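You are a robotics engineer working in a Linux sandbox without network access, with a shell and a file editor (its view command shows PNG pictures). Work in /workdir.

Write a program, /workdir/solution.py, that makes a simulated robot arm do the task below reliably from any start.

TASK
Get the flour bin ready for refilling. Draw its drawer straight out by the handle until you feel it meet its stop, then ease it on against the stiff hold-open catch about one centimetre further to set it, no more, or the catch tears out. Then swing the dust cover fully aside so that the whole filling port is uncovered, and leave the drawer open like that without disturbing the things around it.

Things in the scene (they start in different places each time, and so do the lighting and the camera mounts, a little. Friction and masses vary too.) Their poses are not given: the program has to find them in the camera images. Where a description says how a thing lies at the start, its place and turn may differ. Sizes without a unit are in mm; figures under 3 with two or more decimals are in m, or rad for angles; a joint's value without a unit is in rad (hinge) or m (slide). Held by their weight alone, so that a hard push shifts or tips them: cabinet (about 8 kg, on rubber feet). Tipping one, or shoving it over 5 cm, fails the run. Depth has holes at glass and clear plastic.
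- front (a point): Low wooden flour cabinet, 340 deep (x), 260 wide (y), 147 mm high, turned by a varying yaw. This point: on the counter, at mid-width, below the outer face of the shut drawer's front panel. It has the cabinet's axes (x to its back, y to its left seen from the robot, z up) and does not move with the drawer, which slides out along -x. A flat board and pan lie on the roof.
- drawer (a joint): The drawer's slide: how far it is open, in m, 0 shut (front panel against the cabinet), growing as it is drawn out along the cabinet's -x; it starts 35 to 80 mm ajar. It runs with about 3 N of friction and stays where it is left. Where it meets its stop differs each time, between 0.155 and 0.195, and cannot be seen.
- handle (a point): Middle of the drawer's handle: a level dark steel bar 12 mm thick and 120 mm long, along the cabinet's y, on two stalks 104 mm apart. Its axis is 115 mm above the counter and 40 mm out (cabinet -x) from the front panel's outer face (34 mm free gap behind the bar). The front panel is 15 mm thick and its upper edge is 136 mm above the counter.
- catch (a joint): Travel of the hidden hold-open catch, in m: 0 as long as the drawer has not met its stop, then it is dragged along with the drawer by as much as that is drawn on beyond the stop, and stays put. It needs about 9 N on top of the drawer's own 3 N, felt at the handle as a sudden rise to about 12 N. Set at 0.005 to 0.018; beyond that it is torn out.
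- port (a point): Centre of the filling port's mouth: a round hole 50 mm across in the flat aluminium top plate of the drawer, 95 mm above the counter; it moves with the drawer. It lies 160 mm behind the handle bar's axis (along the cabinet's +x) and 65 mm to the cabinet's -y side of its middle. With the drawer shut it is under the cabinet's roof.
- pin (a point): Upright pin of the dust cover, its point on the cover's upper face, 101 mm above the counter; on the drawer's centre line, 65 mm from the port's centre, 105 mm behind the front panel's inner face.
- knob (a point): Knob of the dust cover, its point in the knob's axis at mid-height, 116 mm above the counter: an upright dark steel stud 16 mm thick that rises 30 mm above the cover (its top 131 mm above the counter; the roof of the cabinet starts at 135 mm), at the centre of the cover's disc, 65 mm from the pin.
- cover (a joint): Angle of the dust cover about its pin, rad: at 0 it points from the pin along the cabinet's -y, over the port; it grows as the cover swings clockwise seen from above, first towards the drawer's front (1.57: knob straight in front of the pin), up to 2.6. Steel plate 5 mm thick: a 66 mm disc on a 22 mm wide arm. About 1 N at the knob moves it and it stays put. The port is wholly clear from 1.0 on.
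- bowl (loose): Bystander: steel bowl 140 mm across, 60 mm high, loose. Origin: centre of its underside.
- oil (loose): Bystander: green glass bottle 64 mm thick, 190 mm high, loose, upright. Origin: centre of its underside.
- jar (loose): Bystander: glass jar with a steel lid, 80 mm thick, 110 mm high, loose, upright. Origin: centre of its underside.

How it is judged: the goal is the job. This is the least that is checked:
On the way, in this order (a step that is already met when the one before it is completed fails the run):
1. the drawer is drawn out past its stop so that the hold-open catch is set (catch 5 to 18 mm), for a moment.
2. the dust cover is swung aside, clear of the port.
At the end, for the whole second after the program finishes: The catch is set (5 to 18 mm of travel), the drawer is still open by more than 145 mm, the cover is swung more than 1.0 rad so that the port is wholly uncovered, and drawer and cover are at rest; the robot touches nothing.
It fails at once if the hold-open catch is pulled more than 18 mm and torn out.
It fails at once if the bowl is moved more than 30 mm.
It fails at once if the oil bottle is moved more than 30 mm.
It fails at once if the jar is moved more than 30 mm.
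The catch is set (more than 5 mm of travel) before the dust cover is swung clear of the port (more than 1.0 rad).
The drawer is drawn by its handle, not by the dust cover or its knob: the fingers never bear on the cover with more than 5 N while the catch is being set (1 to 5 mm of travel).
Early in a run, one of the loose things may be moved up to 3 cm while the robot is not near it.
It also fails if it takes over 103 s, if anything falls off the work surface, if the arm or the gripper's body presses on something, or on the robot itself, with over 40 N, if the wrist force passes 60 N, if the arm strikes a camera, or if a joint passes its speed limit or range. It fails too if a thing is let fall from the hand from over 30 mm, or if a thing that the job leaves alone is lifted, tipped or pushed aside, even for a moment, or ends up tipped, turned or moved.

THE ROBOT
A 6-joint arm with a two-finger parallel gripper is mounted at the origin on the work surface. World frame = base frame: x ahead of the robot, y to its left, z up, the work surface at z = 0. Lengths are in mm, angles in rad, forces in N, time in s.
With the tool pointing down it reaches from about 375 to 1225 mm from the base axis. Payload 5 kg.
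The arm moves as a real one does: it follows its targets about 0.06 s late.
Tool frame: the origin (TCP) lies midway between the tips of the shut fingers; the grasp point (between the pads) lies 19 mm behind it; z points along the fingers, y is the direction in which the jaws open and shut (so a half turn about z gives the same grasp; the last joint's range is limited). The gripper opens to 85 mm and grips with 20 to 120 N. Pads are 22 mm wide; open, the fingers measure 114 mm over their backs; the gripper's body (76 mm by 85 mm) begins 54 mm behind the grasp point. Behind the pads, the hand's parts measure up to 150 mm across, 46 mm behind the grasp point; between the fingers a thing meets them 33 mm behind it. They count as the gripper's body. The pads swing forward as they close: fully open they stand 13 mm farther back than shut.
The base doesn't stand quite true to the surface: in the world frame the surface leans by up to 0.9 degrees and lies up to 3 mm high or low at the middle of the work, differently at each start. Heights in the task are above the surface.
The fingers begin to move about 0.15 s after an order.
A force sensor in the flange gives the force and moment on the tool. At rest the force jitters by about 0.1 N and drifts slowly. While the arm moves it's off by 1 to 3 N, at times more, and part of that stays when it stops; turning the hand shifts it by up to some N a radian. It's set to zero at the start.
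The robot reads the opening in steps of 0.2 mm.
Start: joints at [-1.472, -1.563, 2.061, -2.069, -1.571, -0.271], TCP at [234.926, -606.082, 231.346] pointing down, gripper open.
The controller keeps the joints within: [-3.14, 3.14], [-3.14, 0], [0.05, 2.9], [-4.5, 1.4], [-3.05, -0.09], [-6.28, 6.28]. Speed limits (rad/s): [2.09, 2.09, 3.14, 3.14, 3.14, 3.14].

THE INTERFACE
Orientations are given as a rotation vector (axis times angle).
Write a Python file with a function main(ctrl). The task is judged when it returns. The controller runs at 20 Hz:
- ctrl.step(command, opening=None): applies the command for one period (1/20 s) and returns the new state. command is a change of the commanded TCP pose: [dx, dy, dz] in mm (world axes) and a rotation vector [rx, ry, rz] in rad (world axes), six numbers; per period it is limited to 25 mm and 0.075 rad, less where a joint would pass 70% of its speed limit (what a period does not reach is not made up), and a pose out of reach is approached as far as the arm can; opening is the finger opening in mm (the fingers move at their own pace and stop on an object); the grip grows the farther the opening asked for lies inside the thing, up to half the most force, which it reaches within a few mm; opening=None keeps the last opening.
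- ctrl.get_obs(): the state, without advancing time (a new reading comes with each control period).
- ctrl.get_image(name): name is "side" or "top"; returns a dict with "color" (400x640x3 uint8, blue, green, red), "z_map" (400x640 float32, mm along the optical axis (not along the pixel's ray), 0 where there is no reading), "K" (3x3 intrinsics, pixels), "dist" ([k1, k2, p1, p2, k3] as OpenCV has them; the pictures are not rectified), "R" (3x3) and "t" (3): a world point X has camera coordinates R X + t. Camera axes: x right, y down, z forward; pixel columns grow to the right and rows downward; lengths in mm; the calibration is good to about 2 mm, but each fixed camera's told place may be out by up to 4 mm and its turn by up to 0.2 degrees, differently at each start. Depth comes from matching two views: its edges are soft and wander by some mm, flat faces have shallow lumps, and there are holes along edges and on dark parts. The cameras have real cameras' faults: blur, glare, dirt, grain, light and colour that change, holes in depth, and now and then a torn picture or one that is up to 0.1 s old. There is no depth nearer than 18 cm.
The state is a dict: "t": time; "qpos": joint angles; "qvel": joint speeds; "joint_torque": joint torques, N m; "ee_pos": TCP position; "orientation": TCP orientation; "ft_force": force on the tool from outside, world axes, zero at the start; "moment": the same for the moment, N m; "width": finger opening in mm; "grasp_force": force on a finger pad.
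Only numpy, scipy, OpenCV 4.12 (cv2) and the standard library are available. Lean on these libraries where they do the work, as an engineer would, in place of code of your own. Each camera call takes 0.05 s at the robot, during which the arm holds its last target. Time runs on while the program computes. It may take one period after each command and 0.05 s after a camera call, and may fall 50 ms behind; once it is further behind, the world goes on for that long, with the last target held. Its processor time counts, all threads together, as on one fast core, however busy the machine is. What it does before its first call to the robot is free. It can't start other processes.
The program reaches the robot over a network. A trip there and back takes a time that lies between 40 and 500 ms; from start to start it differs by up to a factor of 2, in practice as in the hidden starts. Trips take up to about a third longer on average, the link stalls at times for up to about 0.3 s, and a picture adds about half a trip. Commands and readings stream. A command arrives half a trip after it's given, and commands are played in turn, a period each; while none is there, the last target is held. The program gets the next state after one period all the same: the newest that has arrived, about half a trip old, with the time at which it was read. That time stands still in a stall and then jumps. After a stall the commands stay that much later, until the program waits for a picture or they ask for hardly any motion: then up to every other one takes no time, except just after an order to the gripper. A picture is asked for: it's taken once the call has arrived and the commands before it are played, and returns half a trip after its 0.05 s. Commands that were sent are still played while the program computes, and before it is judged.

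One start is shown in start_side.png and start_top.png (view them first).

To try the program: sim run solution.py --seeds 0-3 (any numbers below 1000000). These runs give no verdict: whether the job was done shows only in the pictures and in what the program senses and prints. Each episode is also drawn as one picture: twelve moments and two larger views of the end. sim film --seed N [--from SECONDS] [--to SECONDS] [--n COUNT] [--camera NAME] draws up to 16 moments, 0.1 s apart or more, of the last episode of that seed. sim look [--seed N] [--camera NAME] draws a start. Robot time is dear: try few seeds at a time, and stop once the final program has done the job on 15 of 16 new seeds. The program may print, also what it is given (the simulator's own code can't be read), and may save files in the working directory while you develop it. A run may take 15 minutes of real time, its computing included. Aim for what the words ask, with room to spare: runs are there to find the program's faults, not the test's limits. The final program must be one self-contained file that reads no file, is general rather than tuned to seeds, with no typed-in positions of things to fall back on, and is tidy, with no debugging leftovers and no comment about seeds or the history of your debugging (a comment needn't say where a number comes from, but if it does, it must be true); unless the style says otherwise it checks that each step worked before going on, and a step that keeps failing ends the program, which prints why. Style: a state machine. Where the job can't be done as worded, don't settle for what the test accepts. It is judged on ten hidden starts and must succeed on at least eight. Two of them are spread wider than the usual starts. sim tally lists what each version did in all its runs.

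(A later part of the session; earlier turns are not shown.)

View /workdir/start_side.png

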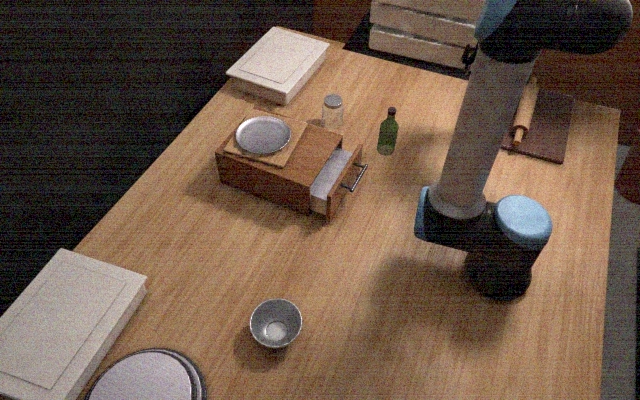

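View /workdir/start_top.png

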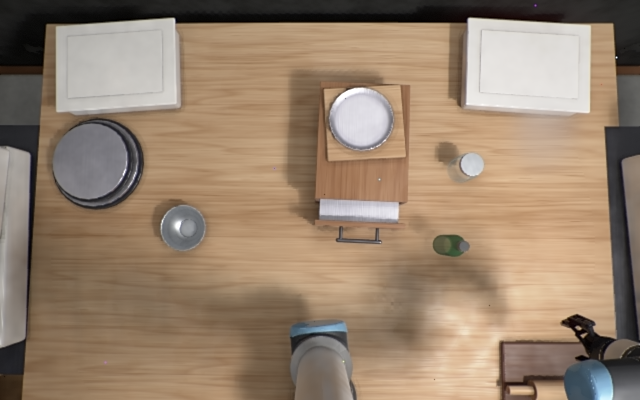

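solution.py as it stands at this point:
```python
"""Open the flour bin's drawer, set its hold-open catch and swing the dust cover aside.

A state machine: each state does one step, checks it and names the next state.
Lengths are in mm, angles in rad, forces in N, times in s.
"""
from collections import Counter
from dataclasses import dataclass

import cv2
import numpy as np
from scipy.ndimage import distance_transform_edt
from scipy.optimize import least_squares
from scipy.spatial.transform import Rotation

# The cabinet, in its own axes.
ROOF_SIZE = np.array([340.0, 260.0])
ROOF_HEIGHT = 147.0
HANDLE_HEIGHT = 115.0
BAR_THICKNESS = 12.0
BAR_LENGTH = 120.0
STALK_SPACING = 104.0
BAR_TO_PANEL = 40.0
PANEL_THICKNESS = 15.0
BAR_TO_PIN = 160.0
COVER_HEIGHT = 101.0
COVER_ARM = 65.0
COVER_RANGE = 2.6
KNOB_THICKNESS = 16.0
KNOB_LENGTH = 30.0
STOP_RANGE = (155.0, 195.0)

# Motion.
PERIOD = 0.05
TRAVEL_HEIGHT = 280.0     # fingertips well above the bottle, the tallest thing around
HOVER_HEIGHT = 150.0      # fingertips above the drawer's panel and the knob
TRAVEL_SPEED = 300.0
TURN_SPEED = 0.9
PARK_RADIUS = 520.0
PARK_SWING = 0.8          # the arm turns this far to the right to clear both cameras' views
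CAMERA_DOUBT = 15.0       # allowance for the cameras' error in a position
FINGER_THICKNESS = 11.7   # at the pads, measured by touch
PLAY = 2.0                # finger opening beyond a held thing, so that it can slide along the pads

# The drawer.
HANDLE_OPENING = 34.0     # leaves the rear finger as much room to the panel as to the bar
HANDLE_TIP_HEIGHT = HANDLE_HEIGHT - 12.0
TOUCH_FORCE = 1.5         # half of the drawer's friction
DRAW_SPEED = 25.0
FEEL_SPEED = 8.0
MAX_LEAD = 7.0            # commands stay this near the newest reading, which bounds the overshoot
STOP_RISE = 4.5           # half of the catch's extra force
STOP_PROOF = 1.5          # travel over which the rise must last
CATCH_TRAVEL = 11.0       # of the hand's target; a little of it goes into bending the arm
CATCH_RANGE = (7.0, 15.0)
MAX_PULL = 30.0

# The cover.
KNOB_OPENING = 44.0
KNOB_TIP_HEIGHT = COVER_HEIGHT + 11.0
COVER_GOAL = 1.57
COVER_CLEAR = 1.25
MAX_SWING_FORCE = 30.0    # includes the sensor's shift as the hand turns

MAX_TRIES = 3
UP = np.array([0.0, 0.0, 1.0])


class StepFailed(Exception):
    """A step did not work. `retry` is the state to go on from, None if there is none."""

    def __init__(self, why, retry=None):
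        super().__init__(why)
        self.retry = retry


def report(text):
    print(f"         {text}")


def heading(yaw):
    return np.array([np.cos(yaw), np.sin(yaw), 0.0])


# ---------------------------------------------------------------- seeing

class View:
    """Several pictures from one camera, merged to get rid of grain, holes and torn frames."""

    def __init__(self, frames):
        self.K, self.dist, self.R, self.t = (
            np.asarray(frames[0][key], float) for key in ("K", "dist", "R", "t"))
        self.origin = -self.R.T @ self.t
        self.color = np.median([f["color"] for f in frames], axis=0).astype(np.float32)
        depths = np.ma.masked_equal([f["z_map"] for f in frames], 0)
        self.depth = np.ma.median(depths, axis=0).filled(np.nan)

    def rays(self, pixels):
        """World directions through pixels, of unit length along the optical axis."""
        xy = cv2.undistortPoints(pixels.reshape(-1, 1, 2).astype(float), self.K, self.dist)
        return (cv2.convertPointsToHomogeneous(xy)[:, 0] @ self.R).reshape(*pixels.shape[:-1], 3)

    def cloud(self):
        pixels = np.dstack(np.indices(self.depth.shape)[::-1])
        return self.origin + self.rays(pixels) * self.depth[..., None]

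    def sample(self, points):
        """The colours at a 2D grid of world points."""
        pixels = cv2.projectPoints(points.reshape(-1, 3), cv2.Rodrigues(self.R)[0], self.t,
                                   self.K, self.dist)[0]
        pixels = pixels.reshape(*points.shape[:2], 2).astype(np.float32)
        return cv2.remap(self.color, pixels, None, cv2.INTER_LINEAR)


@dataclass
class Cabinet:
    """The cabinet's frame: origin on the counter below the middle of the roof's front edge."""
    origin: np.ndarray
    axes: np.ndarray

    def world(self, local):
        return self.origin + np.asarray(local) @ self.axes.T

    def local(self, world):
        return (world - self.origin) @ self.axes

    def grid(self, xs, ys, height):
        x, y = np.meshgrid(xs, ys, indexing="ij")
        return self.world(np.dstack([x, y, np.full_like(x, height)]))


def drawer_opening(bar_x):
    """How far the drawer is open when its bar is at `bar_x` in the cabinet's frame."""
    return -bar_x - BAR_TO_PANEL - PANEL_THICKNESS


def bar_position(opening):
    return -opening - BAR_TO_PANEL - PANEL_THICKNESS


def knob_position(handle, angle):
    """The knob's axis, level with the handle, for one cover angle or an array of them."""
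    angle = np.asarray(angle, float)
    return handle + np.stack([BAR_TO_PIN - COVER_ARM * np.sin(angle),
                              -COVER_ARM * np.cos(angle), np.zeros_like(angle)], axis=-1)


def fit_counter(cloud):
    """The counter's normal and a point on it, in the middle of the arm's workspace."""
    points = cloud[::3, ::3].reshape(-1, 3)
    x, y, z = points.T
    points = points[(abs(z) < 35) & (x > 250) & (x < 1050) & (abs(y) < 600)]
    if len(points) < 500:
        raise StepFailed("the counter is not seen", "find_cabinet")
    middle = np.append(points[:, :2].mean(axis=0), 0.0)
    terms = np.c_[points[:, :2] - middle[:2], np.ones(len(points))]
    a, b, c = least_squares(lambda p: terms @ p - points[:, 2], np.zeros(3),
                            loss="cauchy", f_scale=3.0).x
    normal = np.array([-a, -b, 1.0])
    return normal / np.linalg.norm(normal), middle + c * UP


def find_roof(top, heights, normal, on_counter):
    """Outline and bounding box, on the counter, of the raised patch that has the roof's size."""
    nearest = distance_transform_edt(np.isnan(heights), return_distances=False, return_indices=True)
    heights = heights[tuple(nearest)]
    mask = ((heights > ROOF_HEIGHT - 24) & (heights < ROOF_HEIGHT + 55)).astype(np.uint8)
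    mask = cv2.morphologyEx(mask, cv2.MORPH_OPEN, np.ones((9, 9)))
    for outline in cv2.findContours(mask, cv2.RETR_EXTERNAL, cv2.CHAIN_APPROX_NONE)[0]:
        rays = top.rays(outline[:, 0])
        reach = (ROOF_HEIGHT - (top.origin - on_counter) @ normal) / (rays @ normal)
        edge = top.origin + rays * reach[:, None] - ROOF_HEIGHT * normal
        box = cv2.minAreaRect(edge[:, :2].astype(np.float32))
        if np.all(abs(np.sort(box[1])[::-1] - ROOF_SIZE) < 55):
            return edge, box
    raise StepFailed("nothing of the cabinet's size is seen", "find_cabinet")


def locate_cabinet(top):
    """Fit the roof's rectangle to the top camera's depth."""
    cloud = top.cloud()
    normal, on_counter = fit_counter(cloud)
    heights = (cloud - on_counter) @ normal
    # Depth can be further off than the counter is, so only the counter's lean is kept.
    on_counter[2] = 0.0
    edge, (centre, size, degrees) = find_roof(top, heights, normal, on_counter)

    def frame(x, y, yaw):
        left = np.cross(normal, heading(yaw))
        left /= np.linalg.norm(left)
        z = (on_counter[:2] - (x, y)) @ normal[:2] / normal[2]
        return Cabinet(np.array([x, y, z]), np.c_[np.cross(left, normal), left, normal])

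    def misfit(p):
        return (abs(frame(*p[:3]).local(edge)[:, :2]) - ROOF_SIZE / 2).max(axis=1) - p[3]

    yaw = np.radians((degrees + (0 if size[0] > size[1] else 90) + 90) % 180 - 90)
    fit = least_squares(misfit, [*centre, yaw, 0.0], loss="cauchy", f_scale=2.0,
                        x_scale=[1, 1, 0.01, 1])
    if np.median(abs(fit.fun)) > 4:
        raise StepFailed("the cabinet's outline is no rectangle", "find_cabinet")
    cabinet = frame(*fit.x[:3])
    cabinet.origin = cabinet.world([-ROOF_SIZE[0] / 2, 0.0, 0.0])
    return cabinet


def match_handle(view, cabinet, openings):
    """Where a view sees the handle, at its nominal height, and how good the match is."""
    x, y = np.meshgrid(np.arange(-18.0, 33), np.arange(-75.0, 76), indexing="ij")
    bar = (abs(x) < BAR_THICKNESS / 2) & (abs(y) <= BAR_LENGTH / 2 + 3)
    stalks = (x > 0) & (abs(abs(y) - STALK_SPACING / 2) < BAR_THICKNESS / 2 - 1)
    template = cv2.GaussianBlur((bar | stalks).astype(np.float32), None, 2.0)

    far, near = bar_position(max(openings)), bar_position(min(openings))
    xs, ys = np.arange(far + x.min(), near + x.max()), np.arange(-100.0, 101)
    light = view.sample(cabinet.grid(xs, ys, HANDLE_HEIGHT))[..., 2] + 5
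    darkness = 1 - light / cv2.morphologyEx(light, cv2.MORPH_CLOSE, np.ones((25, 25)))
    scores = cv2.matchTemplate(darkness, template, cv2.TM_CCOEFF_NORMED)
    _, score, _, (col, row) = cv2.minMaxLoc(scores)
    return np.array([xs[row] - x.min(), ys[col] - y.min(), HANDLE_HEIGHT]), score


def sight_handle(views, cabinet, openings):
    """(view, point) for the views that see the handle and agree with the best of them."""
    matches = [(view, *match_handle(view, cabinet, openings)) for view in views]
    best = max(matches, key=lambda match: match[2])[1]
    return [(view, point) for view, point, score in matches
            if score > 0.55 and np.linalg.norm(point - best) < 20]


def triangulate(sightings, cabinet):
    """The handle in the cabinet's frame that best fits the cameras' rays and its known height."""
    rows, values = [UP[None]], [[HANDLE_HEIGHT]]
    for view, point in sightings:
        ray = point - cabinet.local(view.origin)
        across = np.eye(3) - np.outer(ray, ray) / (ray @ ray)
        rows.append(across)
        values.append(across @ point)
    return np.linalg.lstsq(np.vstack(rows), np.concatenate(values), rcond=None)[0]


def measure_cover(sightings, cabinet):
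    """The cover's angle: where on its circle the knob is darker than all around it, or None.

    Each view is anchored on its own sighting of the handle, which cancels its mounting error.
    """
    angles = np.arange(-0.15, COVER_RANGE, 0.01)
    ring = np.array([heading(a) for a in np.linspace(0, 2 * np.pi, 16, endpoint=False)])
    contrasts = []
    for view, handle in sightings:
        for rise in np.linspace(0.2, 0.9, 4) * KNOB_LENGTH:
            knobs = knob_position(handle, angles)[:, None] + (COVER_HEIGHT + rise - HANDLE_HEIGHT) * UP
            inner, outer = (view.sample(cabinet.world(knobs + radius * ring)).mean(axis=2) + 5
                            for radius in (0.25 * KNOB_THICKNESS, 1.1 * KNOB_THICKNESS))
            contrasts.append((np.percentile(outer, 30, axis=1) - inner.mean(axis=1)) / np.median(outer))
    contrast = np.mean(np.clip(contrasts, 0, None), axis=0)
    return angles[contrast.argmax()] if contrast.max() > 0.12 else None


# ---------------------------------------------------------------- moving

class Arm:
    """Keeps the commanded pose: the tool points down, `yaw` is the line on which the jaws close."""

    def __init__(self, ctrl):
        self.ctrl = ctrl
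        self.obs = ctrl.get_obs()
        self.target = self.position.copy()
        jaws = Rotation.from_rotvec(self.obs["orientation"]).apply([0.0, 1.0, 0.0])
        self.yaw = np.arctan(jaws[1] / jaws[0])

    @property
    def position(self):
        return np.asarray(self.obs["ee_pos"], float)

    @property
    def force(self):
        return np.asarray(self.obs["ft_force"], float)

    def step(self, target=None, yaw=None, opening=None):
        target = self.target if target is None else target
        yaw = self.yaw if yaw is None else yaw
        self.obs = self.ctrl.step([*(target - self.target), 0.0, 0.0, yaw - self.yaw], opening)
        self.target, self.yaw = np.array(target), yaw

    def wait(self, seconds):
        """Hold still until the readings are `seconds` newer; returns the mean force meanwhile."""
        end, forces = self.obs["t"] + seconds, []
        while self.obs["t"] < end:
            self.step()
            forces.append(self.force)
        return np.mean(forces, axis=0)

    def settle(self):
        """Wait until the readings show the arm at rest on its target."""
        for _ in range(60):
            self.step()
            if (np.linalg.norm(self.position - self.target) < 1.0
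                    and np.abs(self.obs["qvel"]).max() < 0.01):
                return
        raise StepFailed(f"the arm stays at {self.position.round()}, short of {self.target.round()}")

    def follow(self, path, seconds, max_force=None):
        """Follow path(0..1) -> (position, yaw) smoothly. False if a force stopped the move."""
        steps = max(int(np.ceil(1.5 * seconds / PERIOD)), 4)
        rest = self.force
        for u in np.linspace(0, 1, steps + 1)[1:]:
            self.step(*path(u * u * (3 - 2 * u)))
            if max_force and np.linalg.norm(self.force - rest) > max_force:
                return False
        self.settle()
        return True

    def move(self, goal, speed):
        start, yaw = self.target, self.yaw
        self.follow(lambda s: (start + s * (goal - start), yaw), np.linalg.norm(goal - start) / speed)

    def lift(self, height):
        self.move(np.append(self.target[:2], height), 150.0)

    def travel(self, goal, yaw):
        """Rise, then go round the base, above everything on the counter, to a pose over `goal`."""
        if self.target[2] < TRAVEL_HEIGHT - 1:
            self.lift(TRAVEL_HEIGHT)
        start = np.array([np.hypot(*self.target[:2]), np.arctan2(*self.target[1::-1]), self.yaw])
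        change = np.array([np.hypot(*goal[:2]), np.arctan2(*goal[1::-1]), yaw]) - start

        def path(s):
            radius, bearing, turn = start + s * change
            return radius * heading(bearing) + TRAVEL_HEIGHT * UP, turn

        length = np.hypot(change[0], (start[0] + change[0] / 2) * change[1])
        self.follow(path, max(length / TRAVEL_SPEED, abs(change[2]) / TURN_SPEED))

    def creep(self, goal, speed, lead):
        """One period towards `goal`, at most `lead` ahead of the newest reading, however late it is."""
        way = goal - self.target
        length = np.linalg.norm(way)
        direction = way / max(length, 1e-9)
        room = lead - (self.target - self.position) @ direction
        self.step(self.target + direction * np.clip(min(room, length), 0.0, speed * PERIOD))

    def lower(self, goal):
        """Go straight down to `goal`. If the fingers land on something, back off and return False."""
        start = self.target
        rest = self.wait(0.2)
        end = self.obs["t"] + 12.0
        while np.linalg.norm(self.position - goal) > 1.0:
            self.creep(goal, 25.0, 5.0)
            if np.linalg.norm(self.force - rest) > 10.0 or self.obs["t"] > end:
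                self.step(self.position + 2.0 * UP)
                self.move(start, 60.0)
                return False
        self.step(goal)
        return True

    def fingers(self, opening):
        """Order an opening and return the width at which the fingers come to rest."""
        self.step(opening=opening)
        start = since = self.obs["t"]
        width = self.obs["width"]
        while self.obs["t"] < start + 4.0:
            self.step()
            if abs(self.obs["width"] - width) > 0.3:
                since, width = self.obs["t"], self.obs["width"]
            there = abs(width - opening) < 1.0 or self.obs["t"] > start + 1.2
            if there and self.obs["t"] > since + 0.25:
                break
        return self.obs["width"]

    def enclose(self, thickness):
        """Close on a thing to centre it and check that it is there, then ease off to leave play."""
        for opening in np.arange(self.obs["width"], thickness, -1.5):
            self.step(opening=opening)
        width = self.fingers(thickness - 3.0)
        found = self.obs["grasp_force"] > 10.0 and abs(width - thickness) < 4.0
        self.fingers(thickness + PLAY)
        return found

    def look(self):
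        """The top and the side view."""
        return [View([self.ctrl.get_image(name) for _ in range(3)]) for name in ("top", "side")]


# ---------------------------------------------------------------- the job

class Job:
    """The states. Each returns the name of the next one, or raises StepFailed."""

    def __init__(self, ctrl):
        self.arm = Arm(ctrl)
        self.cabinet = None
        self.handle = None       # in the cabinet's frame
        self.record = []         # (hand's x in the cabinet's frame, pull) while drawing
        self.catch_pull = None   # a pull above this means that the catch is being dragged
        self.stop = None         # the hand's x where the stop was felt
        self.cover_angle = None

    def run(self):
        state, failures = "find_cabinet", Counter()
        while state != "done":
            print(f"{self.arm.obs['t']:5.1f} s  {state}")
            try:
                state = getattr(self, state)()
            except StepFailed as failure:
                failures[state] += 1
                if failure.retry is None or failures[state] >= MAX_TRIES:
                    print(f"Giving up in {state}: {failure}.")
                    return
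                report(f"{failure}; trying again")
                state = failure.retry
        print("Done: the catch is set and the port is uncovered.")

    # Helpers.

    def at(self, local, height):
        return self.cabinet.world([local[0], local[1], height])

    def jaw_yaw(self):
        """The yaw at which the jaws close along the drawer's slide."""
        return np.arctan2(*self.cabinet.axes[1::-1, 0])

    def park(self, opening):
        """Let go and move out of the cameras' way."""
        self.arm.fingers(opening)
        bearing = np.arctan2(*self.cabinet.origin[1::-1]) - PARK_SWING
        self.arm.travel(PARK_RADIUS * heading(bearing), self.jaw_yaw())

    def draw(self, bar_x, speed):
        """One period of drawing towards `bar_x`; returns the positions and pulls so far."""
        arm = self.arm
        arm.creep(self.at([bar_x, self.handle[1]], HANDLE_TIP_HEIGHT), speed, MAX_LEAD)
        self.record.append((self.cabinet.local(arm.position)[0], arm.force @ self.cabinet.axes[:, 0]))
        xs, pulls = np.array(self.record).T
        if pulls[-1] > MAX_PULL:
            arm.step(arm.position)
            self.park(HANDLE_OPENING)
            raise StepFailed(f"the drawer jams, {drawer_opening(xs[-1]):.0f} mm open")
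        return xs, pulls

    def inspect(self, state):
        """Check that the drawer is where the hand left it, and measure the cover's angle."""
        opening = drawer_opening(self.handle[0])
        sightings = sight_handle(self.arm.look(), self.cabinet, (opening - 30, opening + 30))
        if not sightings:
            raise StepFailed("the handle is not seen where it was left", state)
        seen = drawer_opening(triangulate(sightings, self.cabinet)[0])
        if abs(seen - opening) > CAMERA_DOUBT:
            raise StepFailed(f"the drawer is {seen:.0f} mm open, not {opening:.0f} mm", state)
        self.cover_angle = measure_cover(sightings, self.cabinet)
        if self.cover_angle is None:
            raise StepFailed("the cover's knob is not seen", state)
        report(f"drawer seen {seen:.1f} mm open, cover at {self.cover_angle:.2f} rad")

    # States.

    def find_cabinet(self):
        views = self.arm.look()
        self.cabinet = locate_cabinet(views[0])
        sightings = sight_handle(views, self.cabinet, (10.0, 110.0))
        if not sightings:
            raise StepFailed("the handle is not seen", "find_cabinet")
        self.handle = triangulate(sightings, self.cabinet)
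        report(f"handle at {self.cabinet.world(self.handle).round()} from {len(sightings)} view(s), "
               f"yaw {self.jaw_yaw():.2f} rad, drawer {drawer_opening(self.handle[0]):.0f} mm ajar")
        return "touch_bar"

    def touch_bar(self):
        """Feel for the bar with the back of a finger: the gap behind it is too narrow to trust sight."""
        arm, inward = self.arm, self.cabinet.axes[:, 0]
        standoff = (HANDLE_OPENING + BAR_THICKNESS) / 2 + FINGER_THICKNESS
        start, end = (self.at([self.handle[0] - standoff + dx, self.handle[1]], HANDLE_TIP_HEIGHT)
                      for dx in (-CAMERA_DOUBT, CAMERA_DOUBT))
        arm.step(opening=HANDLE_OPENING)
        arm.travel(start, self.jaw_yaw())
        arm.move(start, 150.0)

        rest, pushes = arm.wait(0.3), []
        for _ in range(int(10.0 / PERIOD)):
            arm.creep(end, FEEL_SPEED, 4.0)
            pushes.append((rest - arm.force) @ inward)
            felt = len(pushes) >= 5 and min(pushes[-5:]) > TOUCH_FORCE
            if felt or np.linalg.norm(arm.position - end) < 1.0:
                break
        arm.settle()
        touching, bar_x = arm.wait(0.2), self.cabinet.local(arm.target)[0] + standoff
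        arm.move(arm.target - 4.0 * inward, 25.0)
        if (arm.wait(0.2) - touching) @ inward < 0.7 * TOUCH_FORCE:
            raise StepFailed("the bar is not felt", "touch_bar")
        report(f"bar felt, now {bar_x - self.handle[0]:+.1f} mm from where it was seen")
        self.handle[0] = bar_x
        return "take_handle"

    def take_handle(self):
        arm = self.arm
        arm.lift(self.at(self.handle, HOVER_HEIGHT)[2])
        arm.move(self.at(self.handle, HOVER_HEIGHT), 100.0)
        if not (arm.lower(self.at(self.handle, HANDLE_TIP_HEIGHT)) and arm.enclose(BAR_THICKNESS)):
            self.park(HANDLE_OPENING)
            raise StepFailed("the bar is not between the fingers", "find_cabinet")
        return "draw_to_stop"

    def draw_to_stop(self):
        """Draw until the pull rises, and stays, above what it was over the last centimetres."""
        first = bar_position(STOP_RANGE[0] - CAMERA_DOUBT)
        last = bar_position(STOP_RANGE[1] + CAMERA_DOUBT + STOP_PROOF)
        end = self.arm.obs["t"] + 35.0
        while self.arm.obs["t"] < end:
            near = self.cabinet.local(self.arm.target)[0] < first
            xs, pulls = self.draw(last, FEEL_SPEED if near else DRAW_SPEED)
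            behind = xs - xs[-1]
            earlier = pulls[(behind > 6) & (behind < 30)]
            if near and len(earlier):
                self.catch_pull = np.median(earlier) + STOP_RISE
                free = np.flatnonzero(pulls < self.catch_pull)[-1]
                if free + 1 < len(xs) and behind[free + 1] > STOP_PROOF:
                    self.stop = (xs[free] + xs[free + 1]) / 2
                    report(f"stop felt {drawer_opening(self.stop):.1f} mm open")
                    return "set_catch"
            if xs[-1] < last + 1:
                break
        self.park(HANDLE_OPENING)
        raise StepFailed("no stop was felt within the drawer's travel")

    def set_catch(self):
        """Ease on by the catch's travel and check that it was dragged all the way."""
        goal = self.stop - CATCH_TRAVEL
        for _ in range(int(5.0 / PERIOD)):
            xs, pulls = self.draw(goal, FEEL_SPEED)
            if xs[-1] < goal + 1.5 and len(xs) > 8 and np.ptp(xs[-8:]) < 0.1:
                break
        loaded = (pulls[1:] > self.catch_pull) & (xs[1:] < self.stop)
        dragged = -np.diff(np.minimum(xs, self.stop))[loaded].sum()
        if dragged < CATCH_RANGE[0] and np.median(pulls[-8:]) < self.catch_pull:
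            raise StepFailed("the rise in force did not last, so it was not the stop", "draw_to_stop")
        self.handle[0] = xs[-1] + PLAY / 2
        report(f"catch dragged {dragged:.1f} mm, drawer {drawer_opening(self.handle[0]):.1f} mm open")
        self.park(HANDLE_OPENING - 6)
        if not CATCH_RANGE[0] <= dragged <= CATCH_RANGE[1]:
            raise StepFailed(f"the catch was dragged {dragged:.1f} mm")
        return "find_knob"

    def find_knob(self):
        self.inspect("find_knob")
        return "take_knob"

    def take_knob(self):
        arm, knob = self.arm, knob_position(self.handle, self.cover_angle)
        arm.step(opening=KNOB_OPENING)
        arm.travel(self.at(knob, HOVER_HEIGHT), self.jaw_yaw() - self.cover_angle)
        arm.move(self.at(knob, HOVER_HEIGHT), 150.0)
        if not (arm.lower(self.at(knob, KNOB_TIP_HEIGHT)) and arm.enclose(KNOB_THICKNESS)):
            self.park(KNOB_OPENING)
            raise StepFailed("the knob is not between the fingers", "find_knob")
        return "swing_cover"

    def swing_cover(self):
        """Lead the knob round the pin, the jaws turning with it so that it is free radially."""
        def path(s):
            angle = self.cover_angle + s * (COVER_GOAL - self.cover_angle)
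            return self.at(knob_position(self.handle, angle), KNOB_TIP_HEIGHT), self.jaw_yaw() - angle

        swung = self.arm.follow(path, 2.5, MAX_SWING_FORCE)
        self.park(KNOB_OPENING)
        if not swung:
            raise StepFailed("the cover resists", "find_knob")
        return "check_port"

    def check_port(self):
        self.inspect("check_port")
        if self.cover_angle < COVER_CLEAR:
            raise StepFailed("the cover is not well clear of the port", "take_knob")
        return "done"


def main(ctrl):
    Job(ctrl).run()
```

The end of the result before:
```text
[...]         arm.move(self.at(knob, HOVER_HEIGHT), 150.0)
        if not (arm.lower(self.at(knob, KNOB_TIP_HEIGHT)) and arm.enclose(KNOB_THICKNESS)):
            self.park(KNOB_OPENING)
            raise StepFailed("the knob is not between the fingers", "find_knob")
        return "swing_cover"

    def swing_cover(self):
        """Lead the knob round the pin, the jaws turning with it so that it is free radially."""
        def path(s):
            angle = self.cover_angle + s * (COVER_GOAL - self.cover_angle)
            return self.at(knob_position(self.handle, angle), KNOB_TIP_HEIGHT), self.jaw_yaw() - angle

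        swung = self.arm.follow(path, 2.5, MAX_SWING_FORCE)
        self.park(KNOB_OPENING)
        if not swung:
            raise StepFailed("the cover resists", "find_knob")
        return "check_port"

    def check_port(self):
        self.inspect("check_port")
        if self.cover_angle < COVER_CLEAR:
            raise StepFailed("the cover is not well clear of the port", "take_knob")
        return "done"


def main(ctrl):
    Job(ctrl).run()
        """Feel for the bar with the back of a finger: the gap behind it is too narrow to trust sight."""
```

```bash
cd /workdir; sed -i 's/"""Feel for the bar with the back of a finger: the gap behind it is too narrow to trust sight."""/"""Feel for the bar with a finger'"'"'s back: the gap behind it is too narrow to go by sight."""/' solution.py; sim run solution.py --seeds 100-107 | grep -v ' s  [a-z_]*$'
```

```text
seed 100: ran (75.86 s, 0.07 s of it while the program computed)
  peaks (forces smoothed over 0.04 s; joint_speed as a share of its limit): {'wrist_N': 15.82, 'joint_speed': 0.46}
  printed:
             handle at [599. 120. 113.] from 2 view(s), yaw -0.49 rad, drawer 57 mm ajar
             bar felt, now +1.4 mm from where it was seen
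             stop felt 192.4 mm open
             catch dragged 10.3 mm, drawer 201.7 mm open
             drawer seen 199.4 mm open, cover at 0.22 rad
             drawer seen 199.4 mm open, cover at 1.53 rad
    Done: the catch is set and the port is uncovered.
seed 101: ran (70.63 s, 0.07 s of it while the program computed)
  peaks (forces smoothed over 0.04 s; joint_speed as a share of its limit): {'wrist_N': 14.7, 'joint_speed': 0.41}
  printed:
             handle at [536. -18. 115.] from 2 view(s), yaw 0.39 rad, drawer 73 mm ajar
             bar felt, now +1.7 mm from where it was seen
             stop felt 166.1 mm open
             catch dragged 10.5 mm, drawer 175.6 mm open
             drawer seen 173.4 mm open, cover at 0.21 rad
             drawer seen 173.4 mm open, cover at 1.54 rad
    Done: the catch is set and the port is uncovered.
seed 102: ran (71.68 s, 0.07 s of it while the program computed)
  peaks (forces smoothed over 0.04 s; joint_speed as a share of its limit): {'wrist_N': 15.36, 'joint_speed': 0.41}
  printed:
             handle at [473.  76. 117.] from 2 view(s), yaw 0.07 rad, drawer 54 mm ajar
             bar felt, now +1.6 mm from where it was seen
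             stop felt 183.4 mm open
             catch dragged 10.6 mm, drawer 193.0 mm open
             drawer seen 190.5 mm open, cover at 0.24 rad
             drawer seen 190.5 mm open, cover at 1.62 rad
    Done: the catch is set and the port is uncovered.
seed 103: ran (70.81 s)
  peaks (forces smoothed over 0.04 s; joint_speed as a share of its limit): {'wrist_N': 14.59, 'joint_speed': 0.42}
  printed:
             handle at [566. -93. 114.] from 2 view(s), yaw -0.04 rad, drawer 36 mm ajar
             bar felt, now +4.2 mm from where it was seen
             stop felt 186.6 mm open
             catch dragged 10.3 mm, drawer 195.9 mm open
             drawer seen 195.9 mm open, cover at 0.06 rad
             drawer seen 195.9 mm open, cover at 1.64 rad
    Done: the catch is set and the port is uncovered.
seed 104: ran (68.68 s, 0.09 s of it while the program computed)
  peaks (forces smoothed over 0.04 s; joint_speed as a share of its limit): {'wrist_N': 15.82, 'joint_speed': 0.43}
  printed:
             handle at [474. 163. 117.] from 2 view(s), yaw 0.03 rad, drawer 65 mm ajar
             bar felt, now +7.4 mm from where it was seen
             stop felt 163.8 mm open
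             catch dragged 10.5 mm, drawer 173.3 mm open
             drawer seen 176.3 mm open, cover at 0.20 rad
             drawer seen 176.3 mm open, cover at 1.61 rad
    Done: the catch is set and the port is uncovered.
seed 105: ran (61.83 s, 0.14 s of it while the program computed)
  peaks (forces smoothed over 0.04 s; joint_speed as a share of its limit): {'wrist_N': 14.21, 'joint_speed': 0.42}
  printed:
             handle at [569.  12. 116.] from 2 view(s), yaw 0.10 rad, drawer 46 mm ajar
             bar felt, now +1.4 mm from where it was seen
             stop felt 174.4 mm open
             catch dragged 10.5 mm, drawer 183.8 mm open
             drawer seen 183.0 mm open, cover at 0.23 rad
             drawer seen 183.0 mm open, cover at 1.60 rad
    Done: the catch is set and the port is uncovered.
seed 106: ran (64.68 s, 0.12 s of it while the program computed)
  peaks (forces smoothed over 0.04 s; joint_speed as a share of its limit): {'wrist_N': 13.17, 'joint_speed': 0.4}
  printed:
             handle at [ 515. -180.  112.] from 2 view(s), yaw -0.02 rad, drawer 34 mm ajar
             bar felt, now -1.0 mm from where it was seen
             stop felt 191.4 mm open
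             catch dragged 10.5 mm, drawer 200.9 mm open
             drawer seen 197.8 mm open, cover at 0.10 rad
             drawer seen 197.8 mm open, cover at 1.48 rad
    Done: the catch is set and the port is uncovered.
seed 107: ran (69.76 s, 0.15 s of it while the program computed)
  peaks (forces smoothed over 0.04 s; joint_speed as a share of its limit): {'wrist_N': 13.38, 'joint_speed': 0.41}
  printed:
             handle at [517. -61. 114.] from 2 view(s), yaw 0.08 rad, drawer 34 mm ajar
             bar felt, now +1.4 mm from where it was seen
             stop felt 173.4 mm open
             catch dragged 10.5 mm, drawer 182.9 mm open
             drawer seen 181.4 mm open, cover at 0.10 rad
             drawer seen 180.4 mm open, cover at 1.53 rad
    Done: the catch is set and the port is uncovered.
seed 100 drawn, picture: /workdir/pics/film_28_100.png
seed 101 drawn, picture: /workdir/pics/film_28_101.png
seed 102 drawn, picture: /workdir/pics/film_28_102.png
seed 103 drawn, picture: /workdir/pics/film_28_103.png
seed 104 drawn, picture: /workdir/pics/film_28_104.png
seed 105 drawn, picture: /workdir/pics/film_28_105.png
seed 106 drawn, picture: /workdir/pics/film_28_106.png
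seed 107 drawn, picture: /workdir/pics/film_28_107.png
8 run
```

```bash
cd /workdir; sim run solution.py --seeds 108-115 | grep -v ' s  [a-z_]*$'; python3 - <<'E'
import cv2,glob,numpy as np
fs=[sorted(glob.glob(f'pics/film_*_{s}.png'))[-1] for s in range(100,116)]
T=[]
for f in fs:
    i=cv2.imread(f);a=i[675:,:600];t=cv2.resize(a,(480,360));cv2.putText(t,f[-7:-4],(400,25),0,.8,(0,255,255),2);T.append(t)
cv2.imwrite('dev/o.png',np.vstack([np.hstack(T[i:i+4]) for i in range(0,16,4)]))
T=[]
for f in fs:
    i=cv2.imread(f);a=i[:225,:300].astype(int);b=i[450:675,900:].astype(int)
    T.append(cv2.resize(np.clip(abs(a-b)*3,0,255).astype(np.uint8),(480,360)))
cv2.imwrite('dev/f.png',np.vstack([np.hstack(T[i:i+4]) for i in range(0,16,4)]))
E
sim tally
```

View /workdir/dev/o.png

View /workdir/dev/f.png

```text
seed 108: ran (61.98 s, 0.07 s of it while the program computed)
  peaks (forces smoothed over 0.04 s; joint_speed as a share of its limit): {'wrist_N': 16.43, 'joint_speed': 0.44}
  printed:
             handle at [565. 132. 114.] from 2 view(s), yaw -0.07 rad, drawer 36 mm ajar
             bar felt, now +1.0 mm from where it was seen
             stop felt 164.6 mm open
             catch dragged 10.5 mm, drawer 174.1 mm open
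             drawer seen 172.9 mm open, cover at 0.14 rad
             drawer seen 173.0 mm open, cover at 1.55 rad
    Done: the catch is set and the port is uncovered.
seed 109: ran (64.88 s, 0.07 s of it while the program computed)
  peaks (forces smoothed over 0.04 s; joint_speed as a share of its limit): {'wrist_N': 15.55, 'joint_speed': 0.42}
  printed:
             handle at [550. 123. 110.] from 2 view(s), yaw 0.22 rad, drawer 41 mm ajar
             bar felt, now +5.1 mm from where it was seen
             stop felt 175.8 mm open
             catch dragged 10.5 mm, drawer 185.3 mm open
             drawer seen 186.9 mm open, cover at 0.03 rad
             drawer seen 186.9 mm open, cover at 1.53 rad
    Done: the catch is set and the port is uncovered.
seed 110: ran (59.54 s, 0.08 s of it while the program computed)
  peaks (forces smoothed over 0.04 s; joint_speed as a share of its limit): {'wrist_N': 16.45, 'joint_speed': 0.43}
  printed:
             handle at [468.  99. 117.] from 2 view(s), yaw -0.02 rad, drawer 66 mm ajar
             bar felt, now +3.8 mm from where it was seen
             stop felt 156.1 mm open
             catch dragged 10.6 mm, drawer 165.7 mm open
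             drawer seen 166.5 mm open, cover at 0.03 rad
             drawer seen 166.5 mm open, cover at 1.54 rad
    Done: the catch is set and the port is uncovered.
seed 111: ran (63.94 s, 0.07 s of it while the program computed)
  peaks (forces smoothed over 0.04 s; joint_speed as a share of its limit): {'wrist_N': 15.24, 'joint_speed': 0.43}
  printed:
             handle at [544. -77. 115.] from 2 view(s), yaw -0.28 rad, drawer 36 mm ajar
             bar felt, now +0.6 mm from where it was seen
             stop felt 184.7 mm open
             catch dragged 10.5 mm, drawer 194.2 mm open
             drawer seen 189.5 mm open, cover at 0.22 rad
             drawer seen 189.5 mm open, cover at 1.50 rad
    Done: the catch is set and the port is uncovered.
seed 112: ran (66.18 s, 0.06 s of it while the program computed)
  peaks (forces smoothed over 0.04 s; joint_speed as a share of its limit): {'wrist_N': 15.83, 'joint_speed': 0.43}
  printed:
             handle at [510.  45. 116.] from 2 view(s), yaw -0.32 rad, drawer 56 mm ajar
             bar felt, now +6.6 mm from where it was seen
             stop felt 154.0 mm open
             catch dragged 10.4 mm, drawer 163.4 mm open
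             drawer seen 164.8 mm open, cover at 0.23 rad
             drawer seen 164.8 mm open, cover at 1.52 rad
    Done: the catch is set and the port is uncovered.
seed 113: ran (66.26 s, 0.11 s of it while the program computed)
  peaks (forces smoothed over 0.04 s; joint_speed as a share of its limit): {'wrist_N': 14.77, 'joint_speed': 0.41}
  printed:
             handle at [ 487. -120.  115.] from 2 view(s), yaw -0.12 rad, drawer 77 mm ajar
             bar felt, now -1.4 mm from where it was seen
             stop felt 175.7 mm open
             catch dragged 10.4 mm, drawer 185.0 mm open
             drawer seen 180.2 mm open, cover at 0.11 rad
             drawer seen 180.2 mm open, cover at 1.61 rad
    Done: the catch is set and the port is uncovered.
seed 114: ran (65.87 s, 0.08 s of it while the program computed)
  peaks (forces smoothed over 0.04 s; joint_speed as a share of its limit): {'wrist_N': 15.74, 'joint_speed': 0.42}
  printed:
             handle at [498. -78. 115.] from 2 view(s), yaw -0.21 rad, drawer 61 mm ajar
             bar felt, now +4.2 mm from where it was seen
             stop felt 176.2 mm open
             catch dragged 10.5 mm, drawer 185.7 mm open
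             drawer seen 186.7 mm open, cover at 0.08 rad
             drawer seen 186.7 mm open, cover at 1.46 rad
    Done: the catch is set and the port is uncovered.
seed 115: ran (63.12 s, 0.08 s of it while the program computed)
  peaks (forces smoothed over 0.04 s; joint_speed as a share of its limit): {'wrist_N': 15.36, 'joint_speed': 0.44}
  printed:
             handle at [555. 154. 114.] from 2 view(s), yaw -0.15 rad, drawer 39 mm ajar
             bar felt, now +3.8 mm from where it was seen
             stop felt 153.9 mm open
             catch dragged 10.2 mm, drawer 163.1 mm open
             drawer seen 163.2 mm open, cover at 0.20 rad
             drawer seen 163.7 mm open, cover at 1.49 rad
    Done: the catch is set and the port is uncovered.
seed 108 drawn, picture: /workdir/pics/film_36_108.png
seed 109 drawn, picture: /workdir/pics/film_36_109.png
seed 110 drawn, picture: /workdir/pics/film_36_110.png
seed 111 drawn, picture: /workdir/pics/film_36_111.png
seed 112 drawn, picture: /workdir/pics/film_36_112.png
seed 113 drawn, picture: /workdir/pics/film_36_113.png
seed 114 drawn, picture: /workdir/pics/film_36_114.png
seed 115 drawn, picture: /workdir/pics/film_36_115.png
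8 run
version 1, dev/cap.py: 8 runs, on seeds 0-7; peak wrist force 0 N, highest fall 0 mm, largest shift of a thing to be left alone 0 mm
version 2, dev/rec.py: 10 runs, on seeds 0-8; peak wrist force 16 N, highest fall 0 mm, largest shift of a thing to be left alone 0 mm
version 3, dev/reach.py: 1 runs, on seeds 5; peak wrist force 4 N, highest fall 0 mm, largest shift of a thing to be left alone 0 mm
version 4, dev/finger.py: 1 runs, on seeds 0; peak wrist force 6 N, highest fall 0 mm, largest shift of a thing to be left alone 0 mm
version 5, solution.py as it stands: 16 runs, on seeds 100-115; peak wrist force 16 N, highest fall 0 mm, largest shift of a thing to be left alone 0 mm
```

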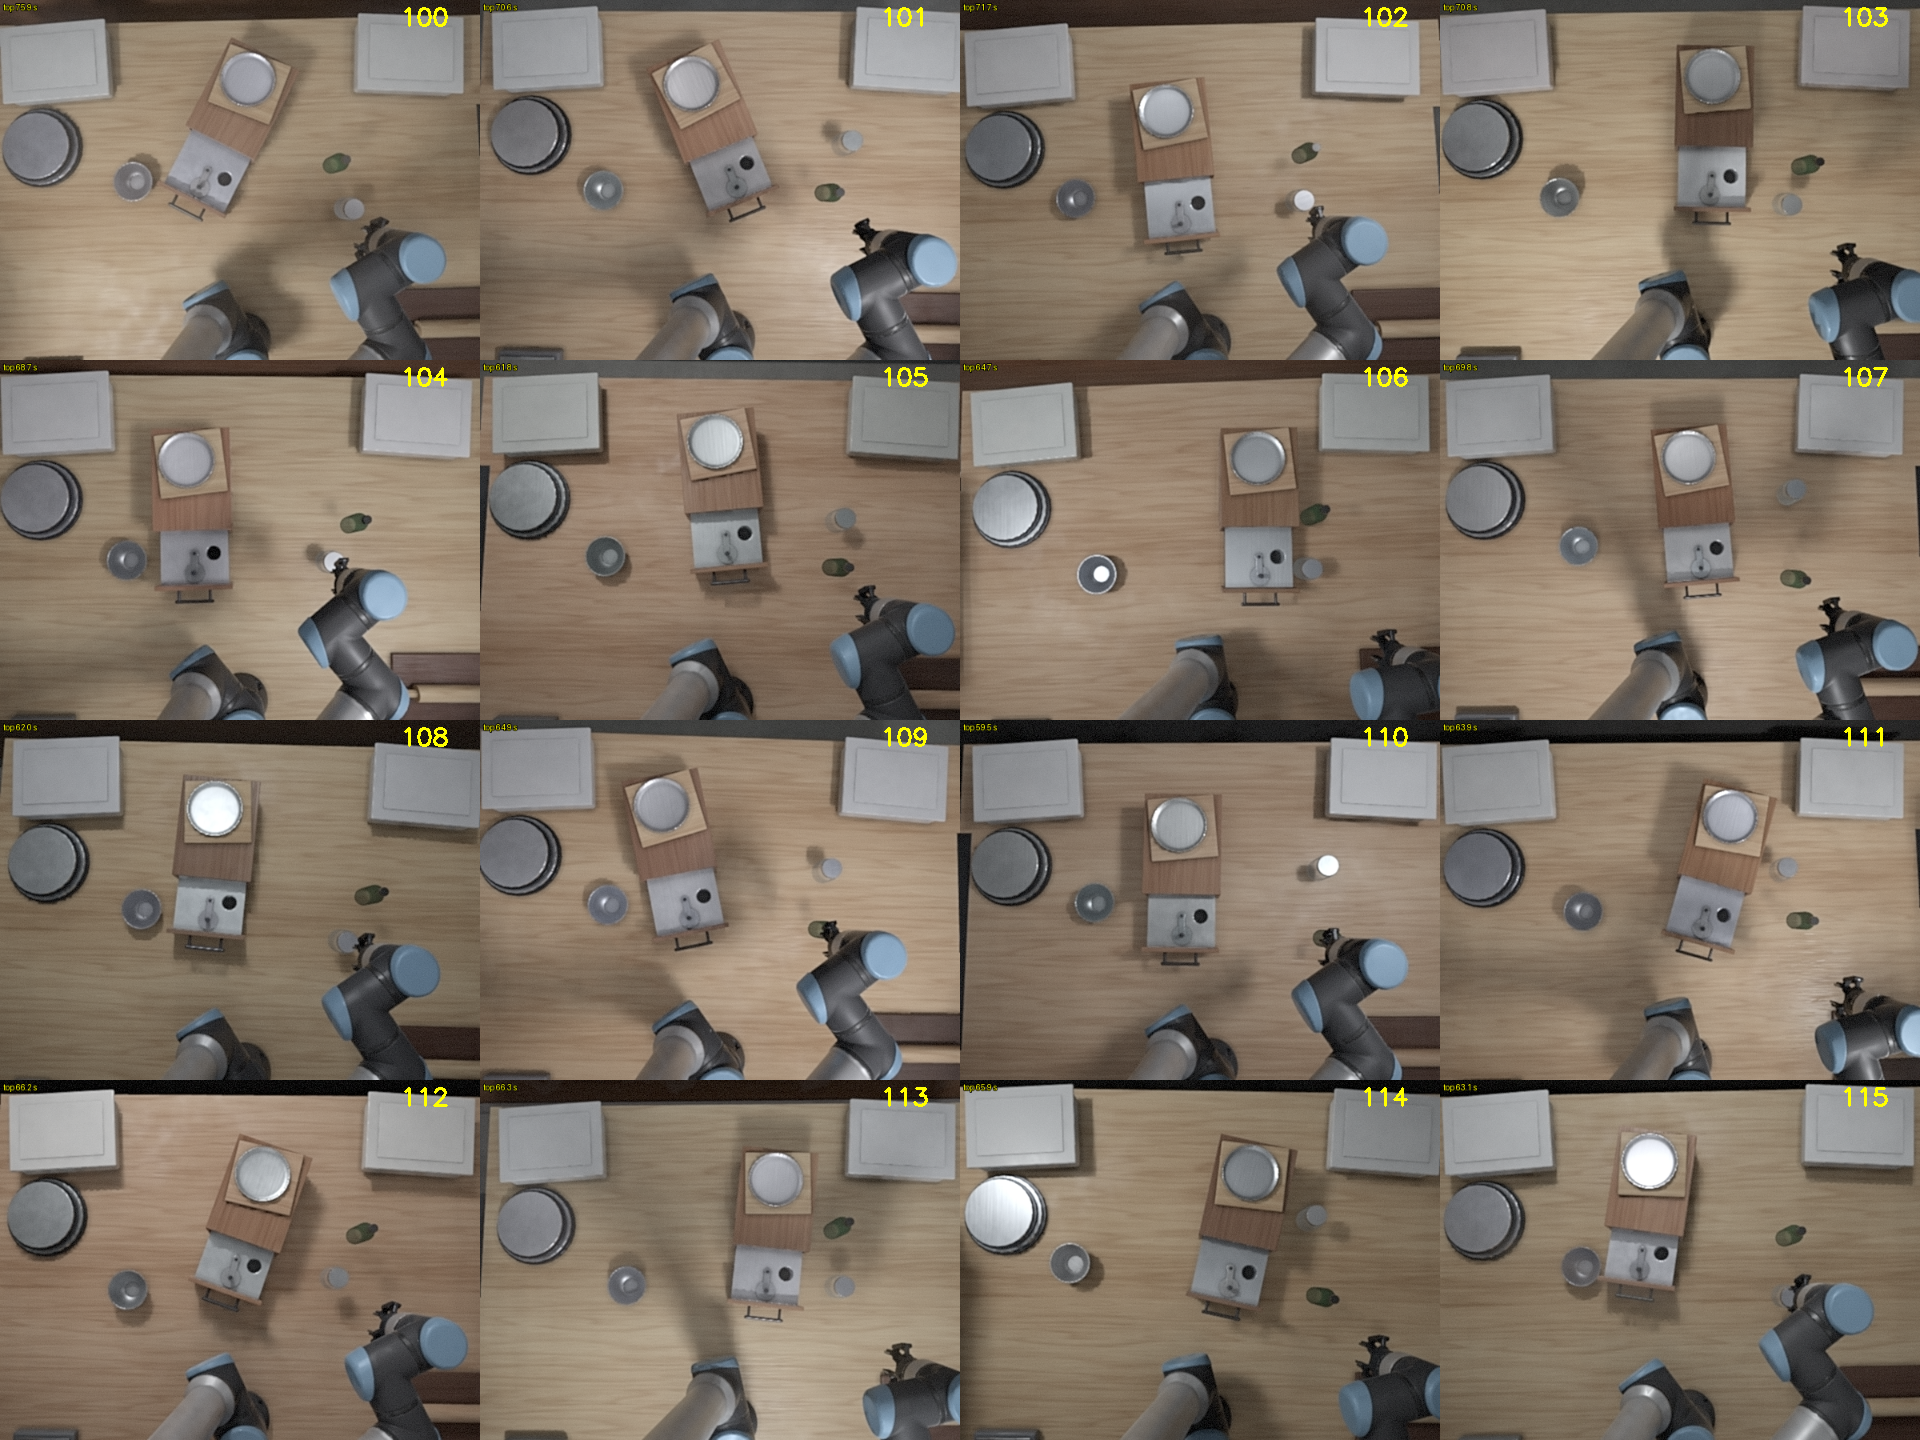

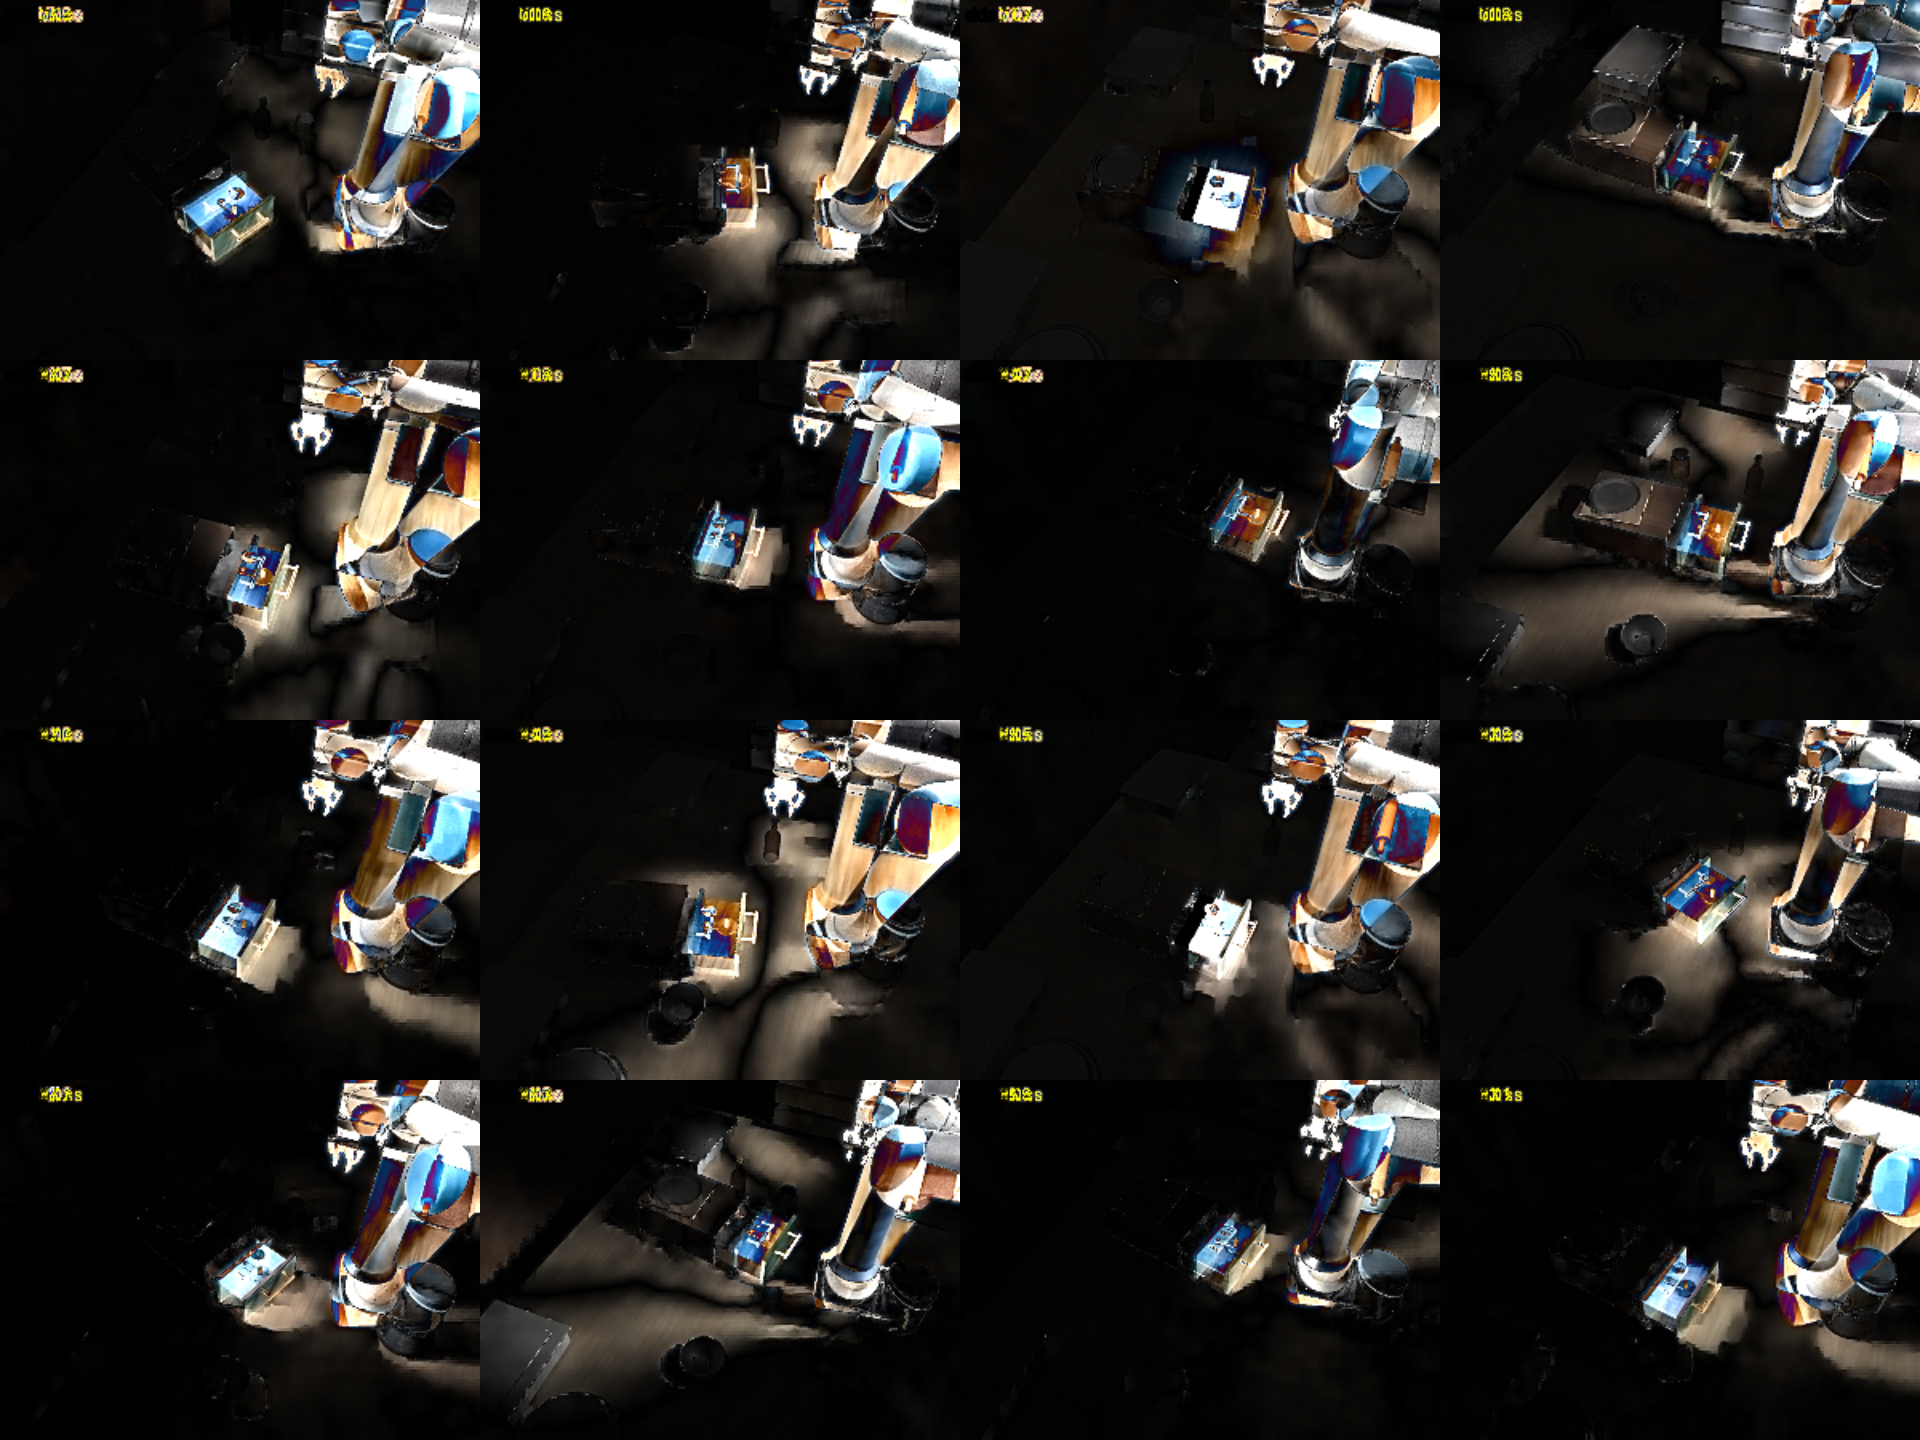

